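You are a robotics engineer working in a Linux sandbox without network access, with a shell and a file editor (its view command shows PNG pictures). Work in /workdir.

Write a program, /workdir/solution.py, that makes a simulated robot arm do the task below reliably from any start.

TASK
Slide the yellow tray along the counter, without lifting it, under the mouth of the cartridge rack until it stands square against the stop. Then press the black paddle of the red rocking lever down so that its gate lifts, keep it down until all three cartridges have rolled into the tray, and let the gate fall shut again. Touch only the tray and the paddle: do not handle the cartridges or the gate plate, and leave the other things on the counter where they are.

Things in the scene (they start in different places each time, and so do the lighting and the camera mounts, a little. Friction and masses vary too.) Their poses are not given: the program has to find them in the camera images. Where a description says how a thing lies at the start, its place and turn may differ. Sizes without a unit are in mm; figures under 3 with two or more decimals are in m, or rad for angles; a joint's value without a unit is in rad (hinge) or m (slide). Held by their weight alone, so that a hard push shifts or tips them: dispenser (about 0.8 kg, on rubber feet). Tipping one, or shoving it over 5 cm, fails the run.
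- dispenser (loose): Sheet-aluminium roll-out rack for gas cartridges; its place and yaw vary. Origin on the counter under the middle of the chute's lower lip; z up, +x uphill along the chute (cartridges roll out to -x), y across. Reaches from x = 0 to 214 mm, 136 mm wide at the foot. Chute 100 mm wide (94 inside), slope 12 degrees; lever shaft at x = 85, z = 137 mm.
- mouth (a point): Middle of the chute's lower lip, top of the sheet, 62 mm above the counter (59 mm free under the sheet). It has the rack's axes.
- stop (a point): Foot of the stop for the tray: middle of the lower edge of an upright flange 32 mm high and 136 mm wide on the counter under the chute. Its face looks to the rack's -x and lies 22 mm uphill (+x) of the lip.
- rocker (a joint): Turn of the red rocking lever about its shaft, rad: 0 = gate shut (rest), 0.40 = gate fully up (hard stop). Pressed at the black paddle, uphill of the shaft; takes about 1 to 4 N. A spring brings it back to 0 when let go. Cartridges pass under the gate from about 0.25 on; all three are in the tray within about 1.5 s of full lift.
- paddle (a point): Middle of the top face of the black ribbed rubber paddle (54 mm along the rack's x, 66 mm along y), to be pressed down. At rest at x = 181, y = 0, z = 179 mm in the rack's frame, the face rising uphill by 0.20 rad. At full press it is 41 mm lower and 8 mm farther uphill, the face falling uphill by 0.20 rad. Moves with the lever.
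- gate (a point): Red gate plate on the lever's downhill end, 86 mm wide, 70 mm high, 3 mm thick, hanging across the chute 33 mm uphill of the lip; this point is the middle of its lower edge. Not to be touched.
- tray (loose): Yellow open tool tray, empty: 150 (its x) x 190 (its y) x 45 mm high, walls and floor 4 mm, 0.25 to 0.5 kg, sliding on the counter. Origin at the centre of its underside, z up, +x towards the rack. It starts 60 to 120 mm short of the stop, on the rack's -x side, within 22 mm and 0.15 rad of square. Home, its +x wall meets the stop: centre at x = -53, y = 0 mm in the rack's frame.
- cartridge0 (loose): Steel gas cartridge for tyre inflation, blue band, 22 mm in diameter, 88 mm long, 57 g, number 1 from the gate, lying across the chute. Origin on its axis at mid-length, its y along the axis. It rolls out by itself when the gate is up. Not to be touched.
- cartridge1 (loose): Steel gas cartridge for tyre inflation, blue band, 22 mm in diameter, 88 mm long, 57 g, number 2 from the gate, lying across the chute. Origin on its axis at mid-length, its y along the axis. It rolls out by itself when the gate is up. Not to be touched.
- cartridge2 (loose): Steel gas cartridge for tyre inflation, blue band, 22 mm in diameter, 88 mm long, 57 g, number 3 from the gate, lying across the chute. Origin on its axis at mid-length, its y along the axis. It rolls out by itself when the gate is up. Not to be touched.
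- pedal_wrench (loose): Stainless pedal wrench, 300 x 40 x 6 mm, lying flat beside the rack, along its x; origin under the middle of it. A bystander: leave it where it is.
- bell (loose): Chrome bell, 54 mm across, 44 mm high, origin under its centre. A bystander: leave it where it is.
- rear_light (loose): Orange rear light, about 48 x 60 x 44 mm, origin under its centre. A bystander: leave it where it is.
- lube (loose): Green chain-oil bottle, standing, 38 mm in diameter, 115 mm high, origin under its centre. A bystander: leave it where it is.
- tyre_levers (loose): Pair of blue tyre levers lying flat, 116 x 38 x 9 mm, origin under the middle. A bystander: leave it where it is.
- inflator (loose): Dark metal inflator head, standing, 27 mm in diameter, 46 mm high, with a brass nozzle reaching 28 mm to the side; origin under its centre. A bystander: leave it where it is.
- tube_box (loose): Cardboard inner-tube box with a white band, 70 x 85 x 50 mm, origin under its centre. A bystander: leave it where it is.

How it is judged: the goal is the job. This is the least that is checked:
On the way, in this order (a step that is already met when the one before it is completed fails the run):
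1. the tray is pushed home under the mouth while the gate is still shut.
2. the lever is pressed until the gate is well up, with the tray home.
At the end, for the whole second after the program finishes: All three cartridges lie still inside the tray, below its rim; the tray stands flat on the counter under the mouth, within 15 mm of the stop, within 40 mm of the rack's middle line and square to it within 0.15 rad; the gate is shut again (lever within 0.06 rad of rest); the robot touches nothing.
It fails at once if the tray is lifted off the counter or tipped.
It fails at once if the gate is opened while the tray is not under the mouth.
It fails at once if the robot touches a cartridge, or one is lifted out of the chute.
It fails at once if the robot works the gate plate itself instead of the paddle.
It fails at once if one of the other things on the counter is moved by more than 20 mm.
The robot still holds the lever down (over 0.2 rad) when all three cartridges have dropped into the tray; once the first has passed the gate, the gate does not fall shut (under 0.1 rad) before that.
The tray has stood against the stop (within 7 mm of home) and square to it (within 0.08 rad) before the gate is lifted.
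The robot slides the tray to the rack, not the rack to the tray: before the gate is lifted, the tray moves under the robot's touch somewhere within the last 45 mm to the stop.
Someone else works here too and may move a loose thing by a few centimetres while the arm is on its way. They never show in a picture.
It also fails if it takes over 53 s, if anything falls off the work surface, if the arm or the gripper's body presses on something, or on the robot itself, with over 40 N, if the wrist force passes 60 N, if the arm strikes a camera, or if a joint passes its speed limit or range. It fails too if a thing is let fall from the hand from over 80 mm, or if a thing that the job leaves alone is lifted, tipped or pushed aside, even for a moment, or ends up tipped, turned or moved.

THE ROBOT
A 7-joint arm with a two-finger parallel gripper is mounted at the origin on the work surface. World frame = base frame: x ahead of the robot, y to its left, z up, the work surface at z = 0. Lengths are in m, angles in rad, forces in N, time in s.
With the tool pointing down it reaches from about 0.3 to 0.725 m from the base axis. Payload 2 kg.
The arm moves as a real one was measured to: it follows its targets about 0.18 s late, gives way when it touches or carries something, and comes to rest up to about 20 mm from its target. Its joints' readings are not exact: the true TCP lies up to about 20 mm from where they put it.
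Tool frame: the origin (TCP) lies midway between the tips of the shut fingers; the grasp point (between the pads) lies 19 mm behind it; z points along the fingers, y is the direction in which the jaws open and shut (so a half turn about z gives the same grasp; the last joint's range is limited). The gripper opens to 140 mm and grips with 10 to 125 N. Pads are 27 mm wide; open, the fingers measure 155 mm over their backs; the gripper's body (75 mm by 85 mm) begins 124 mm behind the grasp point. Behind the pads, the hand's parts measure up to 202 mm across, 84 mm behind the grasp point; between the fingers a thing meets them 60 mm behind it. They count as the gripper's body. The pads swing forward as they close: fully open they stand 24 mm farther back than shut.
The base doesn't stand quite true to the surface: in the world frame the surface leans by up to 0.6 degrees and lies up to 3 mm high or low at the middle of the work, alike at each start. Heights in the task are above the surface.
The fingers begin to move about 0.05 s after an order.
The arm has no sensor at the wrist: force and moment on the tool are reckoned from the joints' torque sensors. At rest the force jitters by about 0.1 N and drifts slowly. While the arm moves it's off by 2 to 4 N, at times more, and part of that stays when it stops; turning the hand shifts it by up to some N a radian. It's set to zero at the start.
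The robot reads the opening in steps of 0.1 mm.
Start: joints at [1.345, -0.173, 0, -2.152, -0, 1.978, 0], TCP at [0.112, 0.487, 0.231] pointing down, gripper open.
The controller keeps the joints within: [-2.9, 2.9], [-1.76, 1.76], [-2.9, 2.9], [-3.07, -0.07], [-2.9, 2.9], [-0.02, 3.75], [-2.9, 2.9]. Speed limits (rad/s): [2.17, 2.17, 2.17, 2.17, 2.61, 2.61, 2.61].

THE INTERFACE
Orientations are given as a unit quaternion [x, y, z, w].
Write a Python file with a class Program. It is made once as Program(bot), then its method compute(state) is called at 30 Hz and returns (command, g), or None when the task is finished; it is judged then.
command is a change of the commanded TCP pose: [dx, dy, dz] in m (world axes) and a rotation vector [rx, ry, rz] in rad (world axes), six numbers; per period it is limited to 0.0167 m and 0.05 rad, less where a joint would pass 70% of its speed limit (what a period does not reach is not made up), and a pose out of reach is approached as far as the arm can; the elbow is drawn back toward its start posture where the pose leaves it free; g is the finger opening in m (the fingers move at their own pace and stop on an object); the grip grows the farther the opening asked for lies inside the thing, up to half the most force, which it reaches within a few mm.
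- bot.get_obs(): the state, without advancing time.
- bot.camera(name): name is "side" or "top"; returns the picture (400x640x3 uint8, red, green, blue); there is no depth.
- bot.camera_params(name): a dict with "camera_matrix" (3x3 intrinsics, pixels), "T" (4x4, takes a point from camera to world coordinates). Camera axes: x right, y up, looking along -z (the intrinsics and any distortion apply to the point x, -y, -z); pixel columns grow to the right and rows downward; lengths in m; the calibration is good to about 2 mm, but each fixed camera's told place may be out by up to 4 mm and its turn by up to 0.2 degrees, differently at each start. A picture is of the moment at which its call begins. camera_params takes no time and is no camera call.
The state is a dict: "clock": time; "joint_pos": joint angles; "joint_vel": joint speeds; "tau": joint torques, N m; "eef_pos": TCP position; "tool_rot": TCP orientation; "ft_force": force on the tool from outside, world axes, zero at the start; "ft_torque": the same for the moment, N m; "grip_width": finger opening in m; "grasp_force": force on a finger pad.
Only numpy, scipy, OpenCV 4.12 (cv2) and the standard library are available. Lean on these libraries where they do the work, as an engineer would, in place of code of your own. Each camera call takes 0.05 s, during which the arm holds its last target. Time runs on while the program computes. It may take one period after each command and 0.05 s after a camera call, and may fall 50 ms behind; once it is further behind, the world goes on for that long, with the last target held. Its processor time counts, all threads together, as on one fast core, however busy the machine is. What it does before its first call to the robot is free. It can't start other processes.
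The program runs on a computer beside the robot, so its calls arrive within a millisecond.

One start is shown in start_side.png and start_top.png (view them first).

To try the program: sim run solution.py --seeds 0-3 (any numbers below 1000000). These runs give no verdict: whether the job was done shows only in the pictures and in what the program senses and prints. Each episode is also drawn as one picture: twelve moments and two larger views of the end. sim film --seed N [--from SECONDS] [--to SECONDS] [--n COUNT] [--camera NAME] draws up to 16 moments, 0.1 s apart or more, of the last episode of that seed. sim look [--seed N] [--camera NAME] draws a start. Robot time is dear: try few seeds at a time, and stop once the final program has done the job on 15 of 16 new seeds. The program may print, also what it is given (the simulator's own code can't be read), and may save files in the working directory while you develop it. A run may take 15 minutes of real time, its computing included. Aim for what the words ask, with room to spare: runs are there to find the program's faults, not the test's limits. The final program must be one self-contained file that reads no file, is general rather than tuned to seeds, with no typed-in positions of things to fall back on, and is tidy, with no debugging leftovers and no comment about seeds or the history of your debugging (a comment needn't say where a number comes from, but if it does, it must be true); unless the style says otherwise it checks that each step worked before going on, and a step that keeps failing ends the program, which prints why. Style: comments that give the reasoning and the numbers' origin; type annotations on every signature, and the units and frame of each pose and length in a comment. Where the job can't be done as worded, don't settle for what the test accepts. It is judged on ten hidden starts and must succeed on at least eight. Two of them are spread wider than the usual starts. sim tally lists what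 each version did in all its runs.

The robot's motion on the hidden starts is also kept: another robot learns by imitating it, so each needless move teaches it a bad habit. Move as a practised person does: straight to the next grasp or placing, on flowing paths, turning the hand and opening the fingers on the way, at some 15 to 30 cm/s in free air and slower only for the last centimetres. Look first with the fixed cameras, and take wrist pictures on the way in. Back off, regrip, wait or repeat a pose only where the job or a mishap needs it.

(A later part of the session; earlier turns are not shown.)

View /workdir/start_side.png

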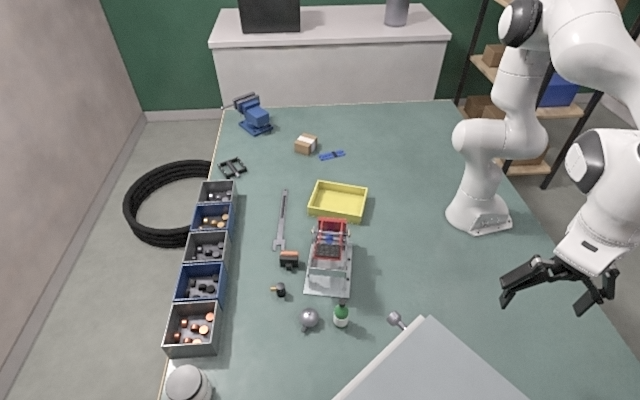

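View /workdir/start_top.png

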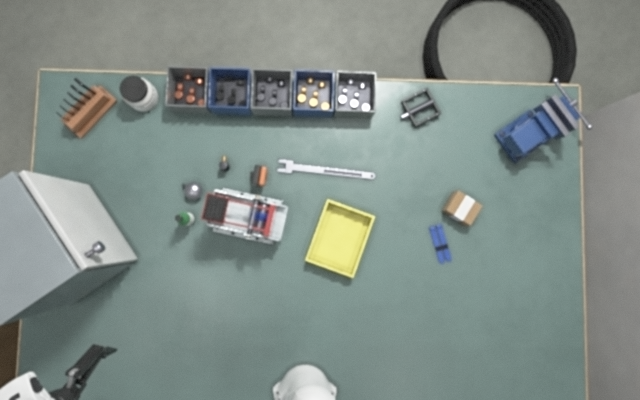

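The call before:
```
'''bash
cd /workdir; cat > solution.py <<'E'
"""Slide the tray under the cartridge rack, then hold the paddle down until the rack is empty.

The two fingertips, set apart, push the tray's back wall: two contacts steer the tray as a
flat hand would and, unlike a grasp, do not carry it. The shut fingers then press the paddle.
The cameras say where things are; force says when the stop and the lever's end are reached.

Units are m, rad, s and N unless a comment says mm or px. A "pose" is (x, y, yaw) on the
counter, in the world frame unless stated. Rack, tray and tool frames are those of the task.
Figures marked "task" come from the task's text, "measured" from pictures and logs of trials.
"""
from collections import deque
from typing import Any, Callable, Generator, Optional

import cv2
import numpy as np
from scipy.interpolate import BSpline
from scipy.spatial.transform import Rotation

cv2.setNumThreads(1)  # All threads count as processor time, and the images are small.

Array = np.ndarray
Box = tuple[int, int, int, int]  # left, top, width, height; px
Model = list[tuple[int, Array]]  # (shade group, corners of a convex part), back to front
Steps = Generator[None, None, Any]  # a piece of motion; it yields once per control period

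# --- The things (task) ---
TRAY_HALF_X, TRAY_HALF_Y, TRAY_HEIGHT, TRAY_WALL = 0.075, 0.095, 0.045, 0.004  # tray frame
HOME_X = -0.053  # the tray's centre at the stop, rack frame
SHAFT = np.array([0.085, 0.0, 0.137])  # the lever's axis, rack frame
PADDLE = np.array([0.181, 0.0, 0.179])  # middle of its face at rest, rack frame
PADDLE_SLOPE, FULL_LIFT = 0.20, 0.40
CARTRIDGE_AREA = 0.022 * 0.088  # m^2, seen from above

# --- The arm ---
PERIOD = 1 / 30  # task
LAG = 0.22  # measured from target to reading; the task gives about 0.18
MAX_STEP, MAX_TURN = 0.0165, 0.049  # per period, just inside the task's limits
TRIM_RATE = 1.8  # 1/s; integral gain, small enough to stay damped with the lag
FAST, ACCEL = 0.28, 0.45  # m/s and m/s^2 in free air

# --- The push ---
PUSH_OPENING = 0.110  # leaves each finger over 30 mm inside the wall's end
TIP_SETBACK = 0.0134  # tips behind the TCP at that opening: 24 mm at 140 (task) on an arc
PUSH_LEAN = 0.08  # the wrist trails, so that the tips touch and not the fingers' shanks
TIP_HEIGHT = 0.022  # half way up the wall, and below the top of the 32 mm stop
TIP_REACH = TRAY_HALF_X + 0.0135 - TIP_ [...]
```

```text
seed 0: ran (18.89 s, 0.06 s of it while the program computed)
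  peaks (forces smoothed over 0.04 s; joint_speed as a share of its limit): {'wrist_N': 11.96, 'joint_speed': 0.32}
  printed:
    r_504936
seed 0 drawn, picture: /workdir/pics/film_17_0.png
1 run
0.00 approach_ ref [420.1 533.1 229. ] act [420.2 533.6 228.9] trim [0. 0. 0.] F [0. 0. 0.] 70ms
      0.00 70ms ('refine', ([504.9, -66.8, 1284.2], 0.073))
      0.00 70ms ('refine', ([469.1, -180.7, 1258.8], 0.014))
      0.00 70ms ('refine', ([464.9, -178.5, 1260.4], 0.005))
      0.00 70ms ('survey', ([504.9, -66.8, 1284.2], [-119.4, 2.2, -25.4]))
0.60 approach_ ref [404.6 452.2 242.5] act [421.3 505.1 229.9] trim [-0.5 -0.9  0.4] F [-0.5  2.1 -1.8] 0ms
1.10 approach_ ref [364.4 319.5 261.6] act [395.7 373.1 251.3] trim [-1.9 -0.5  1. ] F [ 0.8  0.6 -0.8] 0ms
1.60 approach_ ref [296.6 197.9 272.3] act [336.  245.8 263.9] trim [-2.8  0.4  1.3] F [ 1.2  1.5 -0.6] 0ms
2.10 approach_ ref [196.8 100.3 270.3] act [246.  137.5 266.7] trim [-2.9  1.2  2.1] F [ 1.4  1.2 -1.7] 1ms
2.60 approach_ ref [ 75.4  34.  252.3] act [129.1  60.9 261.4] trim [-2.5  1.5  2.7] F [ 0.9  0.1 -0.8] 0ms
3.10 approach_ ref [-55.1   6.5 211.1] act [ -3.4  20.  237.8] trim [-1.6  1.   2.3] F [ 1.5 -0.8 -0.5] 0ms
      3.37 22ms ('sight_hand', (1, [0.1, 4.3, -5.8]))
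      3.37 22ms ('refine', ([504.3, -65.8, 1291.2], 0.117))
      3.37 22ms ('refine', ([469.3, -180.6, 1261.9], 0.005))
      3.37 22ms ('track', (True, [504.9, -66.8, 1284.2], [-119.3, 2.0, -22.4]))
3.45 approach_ ref [-141.1    3.3  166.2] act [-90.1  11.9 196.2] trim [-0.8  0.5  1.9] F [0.3 1.  0.2] 0ms
3.55 approach_ ref [-166.3    3.2  153.6] act [-111.6   12.1  186.2] trim [-0.7  0.2  1.7] F [ 0.2  1.7 -0.1] 0ms
3.65 approach_ ref [-190.1    2.9  138.9] act [-132.7   10.4  175.7] trim [-0.8  0.   1.5] F [ 1.4  1.2 -0.7] 16ms
      3.65 16ms ('sight_hand', (2, [0.8, 4.3, -6.0]))
      3.65 16ms ('refine', ([504.2, -65.9, 1289.9], 0.114))
      3.65 16ms ('refine', ([469.3, -180.8, 1261.6], 0.005))
      3.65 16ms ('track', (True, [504.9, -66.8, 1284.2], [-119.5, 2.0, -22.6]))
3.80 approach_ ref [-222.3    4.1  112. ] act [-171.4   10.9  156.8] trim [-0.9 -0.3  1.2] F [ 0.   0.4 -0.9] 0ms
3.90 approach_ ref [-236.3    4.5   89.2] act [-191.7   11.   144.1] trim [-1.  -0.5  0.9] F [-0.5  0.6  0.5] 0ms
      3.93 15ms ('sight_hand', (3, [1.3, 4.3, -6.3]))
      3.93 15ms ('refine', ([504.2, -65.7, 1289.7], 0.114))
      3.93 15ms ('refine', ([469.3, -180.9, 1261.1], 0.006))
      3.93 15ms ('track', (True, [504.9, -66.8, 1284.2], [-119.5, 1.9, -23.2]))
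4.05 approach_ ref [-240.6    4.6   52.6] act [-221.7   10.5  115.7] trim [-1.4 -0.9  0.3] F [1.  1.4 0.7] 0ms
4.15 approach_ ref [-238.4    4.6   31.3] act [-235.7   12.    95.3] trim [-1.5 -1.2 -0.2] F [0.  0.8 0.4] 1ms
      4.22 11ms ('refine', ([504.2, -66.1, 1290.3], 0.114))
      4.22 11ms ('refine', ([469.4, -180.5, 1263.3], 0.006))
      4.22 11ms ('track', (True, [504.9, -66.8, 1284.2], [-119.2, 1.9, -21.0]))
4.30 approach_ ref [-225.4    4.2   11.4] act [-239.3    9.7   57.4] trim [-1.6 -1.6 -1.2] F [-0.5  0.1  0.4] 0ms
4.40 approach_ ref [-214.6    3.9    8.7] act [-236.9   11.    33.8] trim [-1.6 -2.1 -1.9] F [-0.8  0.8 -1.7] 0ms
4.50 push_tray ref [-209.6    3.7    8.6] act [-229.4   10.2   15.7] trim [-1.5 -2.7 -2.4] F [-1.1  0.7 -1.2] 13ms
      4.50 13ms ('refine', ([504.3, -66.1, 1290.8], 0.114))
      4.50 13ms ('refine', ([469.2, -181.3, 1259.1], 0.006))
      4.50 13ms ('track', (True, [504.9, -66.8, 1284.2], [-120.0, 1.9, -25.1]))
4.65 push_tray ref [-200.6    3.     8.6] act [-215.2    8.3    2.2] trim [-0.8 -3.8 -1.4] F [-0.3  0.8 -0.7] 0ms
4.75 push_tray ref [-194.6    2.5    8.6] act [-210.3    5.5    1.3] trim [-0.6 -4.2 -0.4] F [-0.4  1.7 -0.4] 0ms
      4.78 18ms ('refine', ([504.3, -66.0, 1291.9], 0.111))
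      4.78 18ms ('refine', ([471.4, -175.9, 1305.8], 0.007))
      4.78 18ms ('track', (True, [504.9, -66.8, 1284.2], [-114.2, 1.4, 21.6]))
4.90 push_tray ref [-185.6    1.8    8.6] act [-203.     2.1    1.3] trim [ 0.3 -4.2  1.2] F [-1.2  1.6 -0. ] 0ms
5.00 push_tray ref [-179.6    1.4    8.6] act [-197.9    0.6    1.5] trim [ 1.  -4.   2.2] F [-1.4  1.7 -1.3] 0ms
      5.07 18ms ('refine', ([504.4, -65.8, 1291.2], 0.117))
      5.07 18ms ('refine', ([479.8, -163.1, 1304.2], 0.009))
      5.07 18ms ('track', (True, [504.9, -66.8, 1284.2], [-99.5, -3.1, 19.9]))
5.15 push_tray ref [-170.6    2.     8.6] act [-186.6   -1.2    2. ] trim [ 1.8 -3.5  3.7] F [-1.7  1.5 -1.3] 0ms
5.25 push_tray ref [-164.6    2.6    8.6] act [-179.2   -1.7    2.7] trim [ 2.1 -3.   4.6] F [-2.1  1.3 -0.4] 0ms
5.35 push_tray ref [-159.3    3.     8.6] act [-172.6   -1.4    3.6] trim [ 2.2 -2.5  5.4] F [-1.7  0.8 -0.7] 24ms
      5.35 24ms ('refine', ([504.1, -65.8, 1289.7], 0.118))
      5.35 24ms ('refine', ([486.3, -144.9, 1293.3], 0.012))
      5.35 24ms ('track', (True, [504.9, -66.8, 1284.2], [-80.2, -4.2, 9.1]))
5.50 push_tray ref [-153.7    3.3    8.6] act [-162.3   -0.2    5.1] trim [ 2.2 -1.8  6.3] F [-1.1  0.4 -1.1] 0ms
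5.60 push_tray ref [-151.4    3.3    8.6] act [-157.3    0.7    6.2] trim [ 2.  -1.4  6.7] F [-1.1  0.4 -1.1] 0ms
      5.63 21ms ('refine', ([504.2, -66.1, 1293.0], 0.115))
      5.63 21ms ('refine', ([489.1, -128.1, 1295.1], 0.02))
      5.63 21ms ('track', (True, [504.9, -66.8, 1284.2], [-63.3, -2.1, 10.9]))
5.75 push_tray ref [-149.     3.5    8.6] act [-151.4    2.     7.6] trim [ 1.8 -1.   7.1] F [-1.1  0.2 -1.2] 0ms
5.85 push_tray ref [-147.5    3.5    8.6] act [-149.5    2.6    8.3] trim [ 1.5 -0.8  7.2] F [-0.7 -0.1 -1.3] 1ms
      5.92 16ms ('refine', ([504.1, -66.2, 1292.8], 0.117))
      5.92 16ms ('refine', ([489.6, -120.9, 1290.0], 0.022))
      5.92 16ms ('track', (True, [504.9, -66.8, 1284.2], [-56.2, -0.6, 5.8]))
6.00 push_tray ref [-145.2    3.5    8.6] act [-147.7    3.4    8.8] trim [ 1.2 -0.7  7.2] F [-0.6 -0.1 -1.4] 1ms
6.10 push_tray ref [-143.7    3.5    8.6] act [-146.6    3.7    8.9] trim [ 1.1 -0.7  7.1] F [-0.5 -0.2 -1.6] 0ms
6.20 push_tray ref [-142.2    3.5    8.6] act [-145.5    3.8    8.9] trim [ 1.1 -0.8  7.1] F [-0.3 -0.1 -1.8] 22ms
      6.20 22ms ('refine', ([505.0, -65.8, 1302.2], 0.117))
      6.20 22ms ('refine', ([489.9, -117.7, 1285.3], 0.022))
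      6.20 22ms ('track', (True, [504.9, -66.8, 1284.2], [-53.1, 0.0, 1.1]))
6.35 push_tray ref [-140.     3.5    8.6] act [-144.9    3.5    9. ] trim [ 1.4 -0.8  7. ] F [-0.9 -0.2 -1.6] 0ms
6.45 push_tray ref [-138.5    3.5    8.6] act [-144.8    3.5    9. ] trim [ 1.8 -0.8  6.9] F [-1.6 -0.2 -1.5] 0ms
      6.48 21ms ('refine', ([505.6, -66.1, 1307.1], 0.123))
      6.48 21ms ('refine', ([490.1, -117.2, 1290.4], 0.024))
      6.48 21ms ('track', (True, [504.9, -66.8, 1284.2], [-52.6, -0.0, 6.2]))
6.60 push_tray ref [-136.2    3.5    8.6] act [-144.7    3.2    9. ] trim [ 3.  -0.8  6.8] F [-2.5 -0.1 -1.2] 0ms
6.70 push_tray ref [-134.7    3.5    8.6] act [-144.6    3.2    9. ] trim [ 4.1 -0.7  6.7] F [-3.3  0.2 -0.9] 0ms
      6.77 19ms ('refine', ([504.4, -65.5, 1297.0], 0.119))
      6.77 19ms ('refine', ([490.1, -117.2, 1289.9], 0.025))
      6.77 19ms ('track', (True, [504.9, -66.8, 1284.2], [-52.6, -0.0, 5.6]))
6.85 push_tray ref [-132.5    3.5    8.6] act [-144.2    3.2    9.1] trim [ 6.2 -0.6  6.6] F [-4.2  0.4 -0.8] 0ms
6.95 go_to_pad ref [-138.5    3.5    8.7] act [-143.     3.3    9.1] trim [ 7.8 -0.6  6.5] F [-4.6  0.9 -0.6] 0ms
7.05 go_to_pad ref [-148.9    3.5   10. ] act [-141.2    3.3    9.1] trim [ 9.1 -0.6  6.4] F [-4.6  1.3 -0.5] 0ms
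7.15 go_to_pad ref [-159.2    3.5   16.1] act [-141.3    3.3    9.1] trim [ 9.8 -0.6  6.4] F [-3.   1.2 -0.9] 0ms
7.25 go_to_pad ref [-162.7    3.5   27.9] act [-142.9    3.2    9.6] trim [ 9.9 -0.6  6.4] F [ 0.5  0.9 -1.3] 0ms
      7.32 21ms ('refine', ([505.9, -62.4, 1295.0], 0.118))
      7.32 21ms ('refine', ([491.0, -113.7, 1288.0], 0.027))
      7.32 21ms ('track', (True, [504.9, -66.8, 1284.2], [-48.9, 0.1, 3.8]))
7.40 go_to_pad ref [-162.3    3.4   55.8] act [-150.8    1.2   15.4] trim [ 9.  -0.4  6.6] F [ 1.1  0.2 -1.9] 0ms
7.50 go_to_pad ref [-156.1    3.2   78.7] act [-154.9    0.5   23.7] trim [ 8.6 -0.3  6.9] F [-0.2 -0.6 -2.2] 0ms
7.60 go_to_pad ref [-144.2    2.8  103.5] act [-155.2    1.6   39.2] trim [ 8.3 -0.2  7.3] F [ 0.3 -0.6 -2.7] 0ms
7.70 go_to_pad ref [-128.8    2.3  126.9] act [-150.     0.1   63.5] trim [ 8.1 -0.1  7.6] F [ 0.3  0.1 -2.9] 0ms
7.80 go_to_pad ref [-111.2    1.8  148.7] act [-138.6   -2.    91.9] trim [ 7.8 -0.   7.7] F [ 0.1  0.  -2.2] 1ms
7.90 go_to_pad ref [-91.7   1.3 168.8] act [-122.9   -3.1  120. ] trim [7.5 0.1 7.7] F [-0.1 -0.2 -0.5] 0ms
8.00 go_to_pad ref [-70.3   0.9 186.9] act [-104.7   -2.9  145.2] trim [7.2 0.3 7.6] F [-0.4  0.2 -0.2] 0ms
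8.10 go_to_pad ref [-47.2   0.5 202.8] act [-84.5  -2.2 167. ] trim [6.9 0.4 7.5] F [-0.3  0.5  0.1] 0ms
8.20 go_to_pad ref [-22.5   0.3 215.9] act [-62.6  -1.6 185.6] trim [6.5 0.4 7.4] F [-0.3  0.6 -0.1] 0ms
8.30 go_to_pad ref [  3.4   0.1 226.5] act [-39.4  -1.1 201.5] trim [6.1 0.5 7.3] F [-1.1  1.2  0.3] 1ms
8.40 go_to_pad ref [ 30.2   0.  234.8] act [-14.9  -0.7 214.9] trim [5.7 0.5 7.2] F [-1.   1.1  0.3] 0ms
8.50 go_to_pad ref [ 57.5   0.  240.8] act [ 10.7   0.  226. ] trim [5.3 0.5 7.1] F [-0.4  0.2 -0.4] 0ms
8.60 go_to_pad ref [ 85.3   0.  244.8] act [ 36.8   2.  235.9] trim [4.9 0.5 7.1] F [ 0.  -0.3 -0.9] 0ms
8.70 go_to_pad ref [113.2  -0.  246.6] act [ 63.2   4.1 244. ] trim [4.5 0.4 7. ] F [-0.7  1.  -0.5] 0ms
8.80 go_to_pad ref [140.4   0.  244.6] act [ 89.9   5.5 249.5] trim [4.2 0.3 6.8] F [-0.1  0.7 -0.4] 0ms
8.90 go_to_pad ref [161.9   0.  236.8] act [116.8   6.2 251.9] trim [3.8 0.1 6.6] F [-0.2  0.7 -0.4] 0ms
9.00 go_to_pad ref [174.9   0.  223.4] act [142.8   6.4 250.4] trim [ 3.3 -0.1  6.5] F [-0.8  1.1  0.4] 1ms
9.10 go_to_pad ref [179.9   0.  209.4] act [163.8   8.6 243.6] trim [ 2.9 -0.5  6.3] F [-0.9  1.1  0.6] 0ms
9.20 go_to_pad ref [181.    0.  199.4] act [176.6  11.6 231.6] trim [ 2.5 -1.3  6. ] F [0.6 1.  0.7] 0ms
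9.30 press_pad ref [181.    0.  195.3] act [182.6  11.1 217.6] trim [ 2.1 -2.5  5.8] F [1.  1.2 0.9] 19ms
      9.30 19ms ('refine', ([505.7, -63.3, 1274.4], 0.061))
      9.30 19ms ('refine', ([492.0, -113.4, 1279.1], 0.036))
      9.30 19ms ('track', (True, [504.9, -66.8, 1284.2], [-48.4, -0.7, -5.1]))
9.45 press_pad ref [181.    0.  187.8] act [184.2   7.3 201.7] trim [ 1.3 -4.4  5.8] F [ 0.7  0.8 -0.7] 0ms
9.55 press_pad ref [181.    0.  182.8] act [183.5   4.7 196.4] trim [ 0.8 -5.3  5.8] F [-0.1  0.4 -1.8] 0ms
9.65 press_pad ref [181.5  -0.  177.8] act [182.9   1.7 193.2] trim [ 0.5 -5.7  5.8] F [-0.6  0.7 -0.9] 0ms
9.75 press_pad ref [183.4   0.  172.8] act [182.5  -0.4 189.8] trim [ 0.3 -5.7  5.8] F [-1.5  0.6 -0.4] 0ms
9.85 press_pad ref [185.    0.  167.8] act [182.8  -1.1 185.7] trim [ 0.1 -5.6  5.8] F [-1.6  0.1  0.1] 0ms
9.95 press_pad ref [186.4  -0.  162.8] act [184.4  -1.2 181.1] trim [-0.2 -5.4  5.8] F [-1.4 -0.   1.5] 0ms
10.05 press_pad ref [187.6   0.  157.8] act [186.1  -1.2 176.6] trim [-0.4 -5.2  5.8] F [-1.6  0.6  1.8] 0ms
10.15 press_pad ref [188.5   0.  152.8] act [187.6  -1.3 171.9] trim [-0.7 -5.   5.8] F [-0.2  0.7  1.5] 0ms
10.25 press_pad ref [189.2   0.  147.8] act [189.   -1.3 167.2] trim [-0.9 -4.9  5.8] F [ 0.4 -0.2  1.4] 0ms
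10.35 press_pad ref [189.6   0.  142.8] act [190.1  -1.3 162.5] trim [-1.2 -4.7  5.8] F [-0.3 -0.3  1.2] 0ms
10.45 press_pad ref [189.8  -0.  138.8] act [191.2  -1.3 157.9] trim [-1.5 -4.5  5.8] F [0.3 0.1 1.7] 1ms
10.55 press_pad ref [189.8  -0.  136.8] act [192.   -1.3 153.6] trim [-1.9 -4.2  5.8] F [1.5 0.5 1.6] 0ms
10.65 press_pad ref [189.8  -0.  134.8] act [192.5  -1.4 149.9] trim [-2.4 -4.   5.8] F [1.6 0.5 1.9] 0ms
10.75 press_pad ref [189.8  -0.  132.8] act [192.5  -1.3 147.3] trim [-2.9 -3.8  5.8] F [ 1.5 -0.   2.4] 1ms
10.85 press_pad ref [189.8  -0.  130.8] act [192.5  -1.2 145.5] trim [-3.3 -3.6  5.8] F [1.8 0.3 3. ] 0ms
10.95 press_pad ref [189.8  -0.  128.8] act [192.4  -1.2 144.1] trim [-3.8 -3.4  5.8] F [2.  0.5 3.1] 0ms
11.05 press_pad ref [189.8  -0.  126.8] act [192.5  -1.2 142.8] trim [-4.3 -3.2  5.8] F [2.3 0.4 3.1] 0ms
11.15 press_pad ref [189.8  -0.  124.8] act [192.5  -1.2 142.7] trim [-4.7 -2.9  5.8] F [2.  0.9 4.6] 0ms
11.25 press_pad ref [189.8  -0.  122.8] act [192.5  -1.2 142.6] trim [-5.2 -2.7  5.8] F [1.9 1.3 5.4] 1ms
11.35 press_pad ref [189.8  -0.  120.8] act [192.5  -1.2 142.5] trim [-5.7 -2.5  5.8] F [1.9 1.8 6.3] 0ms
11.45 hold_padd ref [189.8  -0.  119.5] act [192.5  -1.3 142.3] trim [-6.2 -2.3  5.8] F [1.9 2.2 7.5] 0ms
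11.55 hold_padd ref [189.8  -0.  119.5] act [192.5  -1.3 142.1] trim [-6.6 -2.1  5.8] F [2.  2.5 8.6] 0ms
11.65 hold_padd ref [189.8  -0.  119.5] act [192.4  -1.3 142.1] trim [-7.1 -1.8  5.8] F [2.2 2.7 9.4] 0ms
11.75 hold_padd ref [189.8  -0.  119.5] act [192.4  -1.3 142.1] trim [-7.6 -1.6  5.8] F [2.4 2.7 9.6] 7ms
      11.75 7ms ('tray_contents', np.float64(2.62))
11.90 hold_padd ref [189.8  -0.  119.5] act [192.4  -1.3 142.1] trim [-8.3 -1.3  5.8] F [2.6 2.7 9.6] 0ms
12.00 hold_padd ref [189.8  -0.  119.5] act [192.4  -1.3 142.1] trim [-8.8 -1.   5.8] F [2.8 2.7 9.7] 0ms
      12.07 7ms ('tray_contents', np.float64(2.64))
12.15 hold_padd ref [189.8  -0.  119.5] act [192.3  -1.3 142.1] trim [-9.5 -0.7  5.8] F [3.  2.7 9.7] 0ms
12.25 hold_padd ref [189.8  -0.  119.5] act [192.3  -1.3 142.1] trim [-9.9 -0.5  5.8] F [3.2 2.7 9.8] 0ms
12.35 hold_padd ref [189.8  -0.  119.5] act [192.3  -1.3 142.1] trim [-10.4  -0.2   5.8] F [3.5 2.9 9.9] 0ms
      12.38 6ms ('tray_contents', np.float64(2.65))
12.50 hold_padd ref [189.8  -0.  119.5] act [192.3  -1.3 142. ] trim [-11.1   0.1   5.8] F [ 3.8  3.1 10. ] 0ms
12.60 hold_padd ref [189.8  -0.  119.5] act [192.3  -1.3 142. ] trim [-11.5   0.4   5.8] F [ 4.   3.1 10.1] 0ms
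12.70 hold_padd ref [189.8  -0.  119.5] act [192.2  -1.3 142. ] trim [-11.9   0.6   5.8] F [ 4.2  3.2 10.1] 7ms
      12.70 7ms ('tray_contents', np.float64(2.64))
12.85 hold_padd ref [189.8  -0.  119.5] act [192.2  -1.3 142. ] trim [-12.6   1.    5.8] F [ 4.5  3.2 10.2] 0ms
12.95 hold_padd ref [189.8  -0.  119.5] act [192.2  -1.4 142. ] trim [-13.    1.2   5.8] F [ 4.7  3.2 10.2] 0ms
      13.02 8ms ('tray_contents', np.float64(2.65))
13.10 release_p ref [189.5   0.  124.3] act [192.2  -1.4 142. ] trim [-13.7   1.6   5.8] F [ 4.9  3.3 10.3] 0ms
13.20 release_p ref [188.9  -0.  132.6] act [192.1  -1.4 142. ] trim [-14.    1.8   5.8] F [ 5.1  3.3 10.4] 0ms
13.30 release_p ref [187.6  -0.  145.3] act [192.2  -1.6 142.6] trim [-14.3   2.    5.8] F [4.8 3.5 8.6] 0ms
13.40 release_p ref [185.5   0.  162.4] act [191.8  -1.6 143.3] trim [-14.5   2.1   5.8] F [4.3 3.8 4.5] 0ms
13.50 release_p ref [183.1   0.  183.2] act [188.6  -2.1 146.2] trim [-14.6   2.2   5.8] F [4.1 3.  1. ] 0ms
13.60 release_p ref [181.7   0.  200.8] act [183.4  -2.1 156.3] trim [-14.5   2.3   5.8] F [ 3.1  1.9 -0.6] 0ms
13.70 release_p ref [181.1  -0.  213.6] act [177.8  -1.8 173.7] trim [-14.3   2.4   5.8] F [ 0.7  0.3 -1.5] 0ms
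13.80 release_p ref [181.    0.  221.6] act [173.1  -1.2 193.2] trim [-13.6   2.5   5.8] F [ 0.4 -0.5 -1.5] 0ms
13.90 release_p ref [181.   0. 224.] act [171.1  -0.7 210. ] trim [-12.4   2.6   5.8] F [ 0.6  0.9 -0.3] 0ms
14.00 release_p ref [181.   0. 224.] act [170.8  -0.3 221.2] trim [-10.7   2.7   5.8] F [0.7 2.3 0.5] 0ms
14.10 release_p ref [181.   0. 224.] act [171.1  -0.6 225.7] trim [-8.9  2.8  5.8] F [0.9 2.  0.2] 0ms
14.20 release_p ref [181.   0. 224.] act [171.6  -0.3 226. ] trim [-7.2  2.9  5.8] F [ 0.8  1.6 -0.5] 1ms
14.30 release_p ref [181.   0. 224.] act [172.5   0.3 225.9] trim [-5.6  2.8  5.8] F [ 0.5  1.8 -0.7] 0ms
      14.37 13ms ('lever_angle', 0.35000000000000003)
      14.37 13ms ('tray_contents', np.float64(2.63))
14.45 check_res ref [181.   0. 224.] act [174.2   1.2 225.9] trim [-3.6  2.6  5.8] F [ 0.1  1.6 -0.7] 1ms
14.55 check_res ref [181.   0. 224.] act [175.1   1.6 225.9] trim [-2.5  2.3  5.8] F [-0.4  1.2 -0.5] 0ms
14.65 check_res ref [181.   0. 224.] act [175.8   1.9 225.8] trim [-1.6  2.   5.8] F [-0.8  1.1 -0.7] 0ms
      14.68 14ms ('lever_angle', 0.35000000000000003)
      14.68 14ms ('tray_contents', np.float64(2.65))
14.80 check_res ref [181.   0. 224.] act [176.7   1.7 225.7] trim [-0.3  1.5  5.8] F [-0.7  1.  -1.1] 0ms
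14.90 check_res ref [181.   0. 224.] act [177.2   1.3 225.6] trim [0.4 1.3 5.8] F [-0.7  0.9 -1. ] 0ms
15.00 check_res ref [181.   0. 224.] act [177.7   0.7 225.6] trim [1.  1.1 5.8] F [-0.7  0.8 -1.1] 10ms
      15.00 10ms ('lever_angle', 0.35000000000000003)
      15.00 10ms ('tray_contents', np.float64(2.63))
15.15 check_res ref [181.   0. 224.] act [178.4   0.  225.5] trim [1.7 1.  5.8] F [-0.8  1.2 -0.8] 0ms
15.25 check_res ref [181.   0. 224.] act [179.   -0.2 225.4] trim [2.1 1.1 5.8] F [-1.   1.4 -0.5] 0ms
      15.32 12ms ('lever_angle', 0.35000000000000003)
      15.32 12ms ('tray_contents', np.float64(2.63))
15.40 check_res ref [181.   0. 224.] act [179.9  -0.3 225.4] trim [2.5 1.1 5.8] F [-1.3  1.2 -0.4] 0ms
15.50 check_res ref [181.   0. 224.] act [180.3  -0.4 225.4] trim [2.7 1.2 5.8] F [-1.5  1.3 -0.7] 0ms
15.60 check_res ref [181.   0. 224.] act [180.6  -0.3 225.4] trim [2.8 1.3 5.8] F [-1.7  1.3 -0.9] 0ms
      15.63 12ms ('lever_angle', 0.35000000000000003)
      15.63 12ms ('tray_contents', np.float64(2.63))
15.75 check_res ref [181.   0. 224.] act [181.   -0.2 225.4] trim [2.8 1.3 5.8] F [-1.5  0.7 -1. ] 0ms
15.85 check_res ref [181.   0. 224.] act [181.1  -0.1 225.4] trim [2.8 1.3 5.8] F [-1.1  0.5 -1. ] 0ms
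15.95 check_res ref [181.   0. 224.] act [181.2  -0.  225.4] trim [2.8 1.4 5.8] F [-1.   0.7 -1.1] 11ms
      15.95 11ms ('lever_angle', 0.35000000000000003)
      15.95 11ms ('tray_contents', np.float64(2.64))
16.10 check_res ref [181.   0. 224.] act [181.3  -0.  225.4] trim [2.7 1.4 5.8] F [-0.7  0.8 -1.1] 0ms
16.20 check_res ref [181.   0. 224.] act [181.2  -0.  225.4] trim [2.6 1.4 5.8] F [-0.7  0.8 -1. ] 0ms
      16.27 14ms ('lever_angle', 0.35000000000000003)
      16.27 14ms ('tray_contents', np.float64(2.63))
16.35 check_res ref [181.   0. 224.] act [181.2  -0.1 225.4] trim [2.6 1.4 5.8] F [-0.7  0.9 -0.9] 0ms
16.45 check_res ref [181.   0. 224.] act [181.1  -0.1 225.4] trim [2.6 1.4 5.8] F [-0.8  1.  -0.9] 0ms
16.55 check_res ref [181.   0. 224.] act [181.1  -0.1 225.4] trim [2.5 1.4 5.8] F [-0.7  1.  -0.9] 0ms
      16.58 13ms ('lever_angle', 0.35000000000000003)
      16.58 13ms ('tray_contents', np.float64(2.63))
16.70 check_res ref [181.   0. 224.] act [181.1  -0.1 225.4] trim [2.5 1.4 5.8] F [-0.6  0.9 -1. ] 0ms
16.80 check_res ref [181.   0. 224.] act [181.1  -0.1 225.4] trim [2.5 1.5 5.8] F [-0.6  1.  -1. ] 0ms
16.90 check_res ref [181.   0. 224.] act [181.1  -0.1 225.4] trim [2.5 1.5 5.8] F [-0.6  1.  -1. ] 13ms
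      16.90 13ms ('lever_angle', 0.35000000000000003)
      16.90 13ms ('tray_contents', np.float64(2.63))
17.05 check_res ref [181.   0. 224.] act [181.1  -0.1 225.4] trim [2.5 1.5 5.8] F [-0.6  0.9 -1. ] 0ms
17.15 check_res ref [181.   0. 224.] act [181.1  -0.1 225.4] trim [2.4 1.5 5.8] F [-0.6  0.9 -1. ] 0ms
      17.22 12ms ('lever_angle', 0.35000000000000003)
      17.22 12ms ('tray_contents', np.float64(2.63))
17.30 check_res ref [181.   0. 224.] act [181.1  -0.1 225.4] trim [2.4 1.6 5.8] F [-0.7  0.9 -1. ] 0ms
17.40 check_res ref [181.   0. 224.] act [181.1  -0.1 225.4] trim [2.4 1.6 5.8] F [-0.7  0.9 -1. ] 0ms
17.50 check_res ref [181.   0. 224.] act [181.1  -0.1 225.4] trim [2.4 1.6 5.8] F [-0.7  0.9 -1. ] 0ms
```

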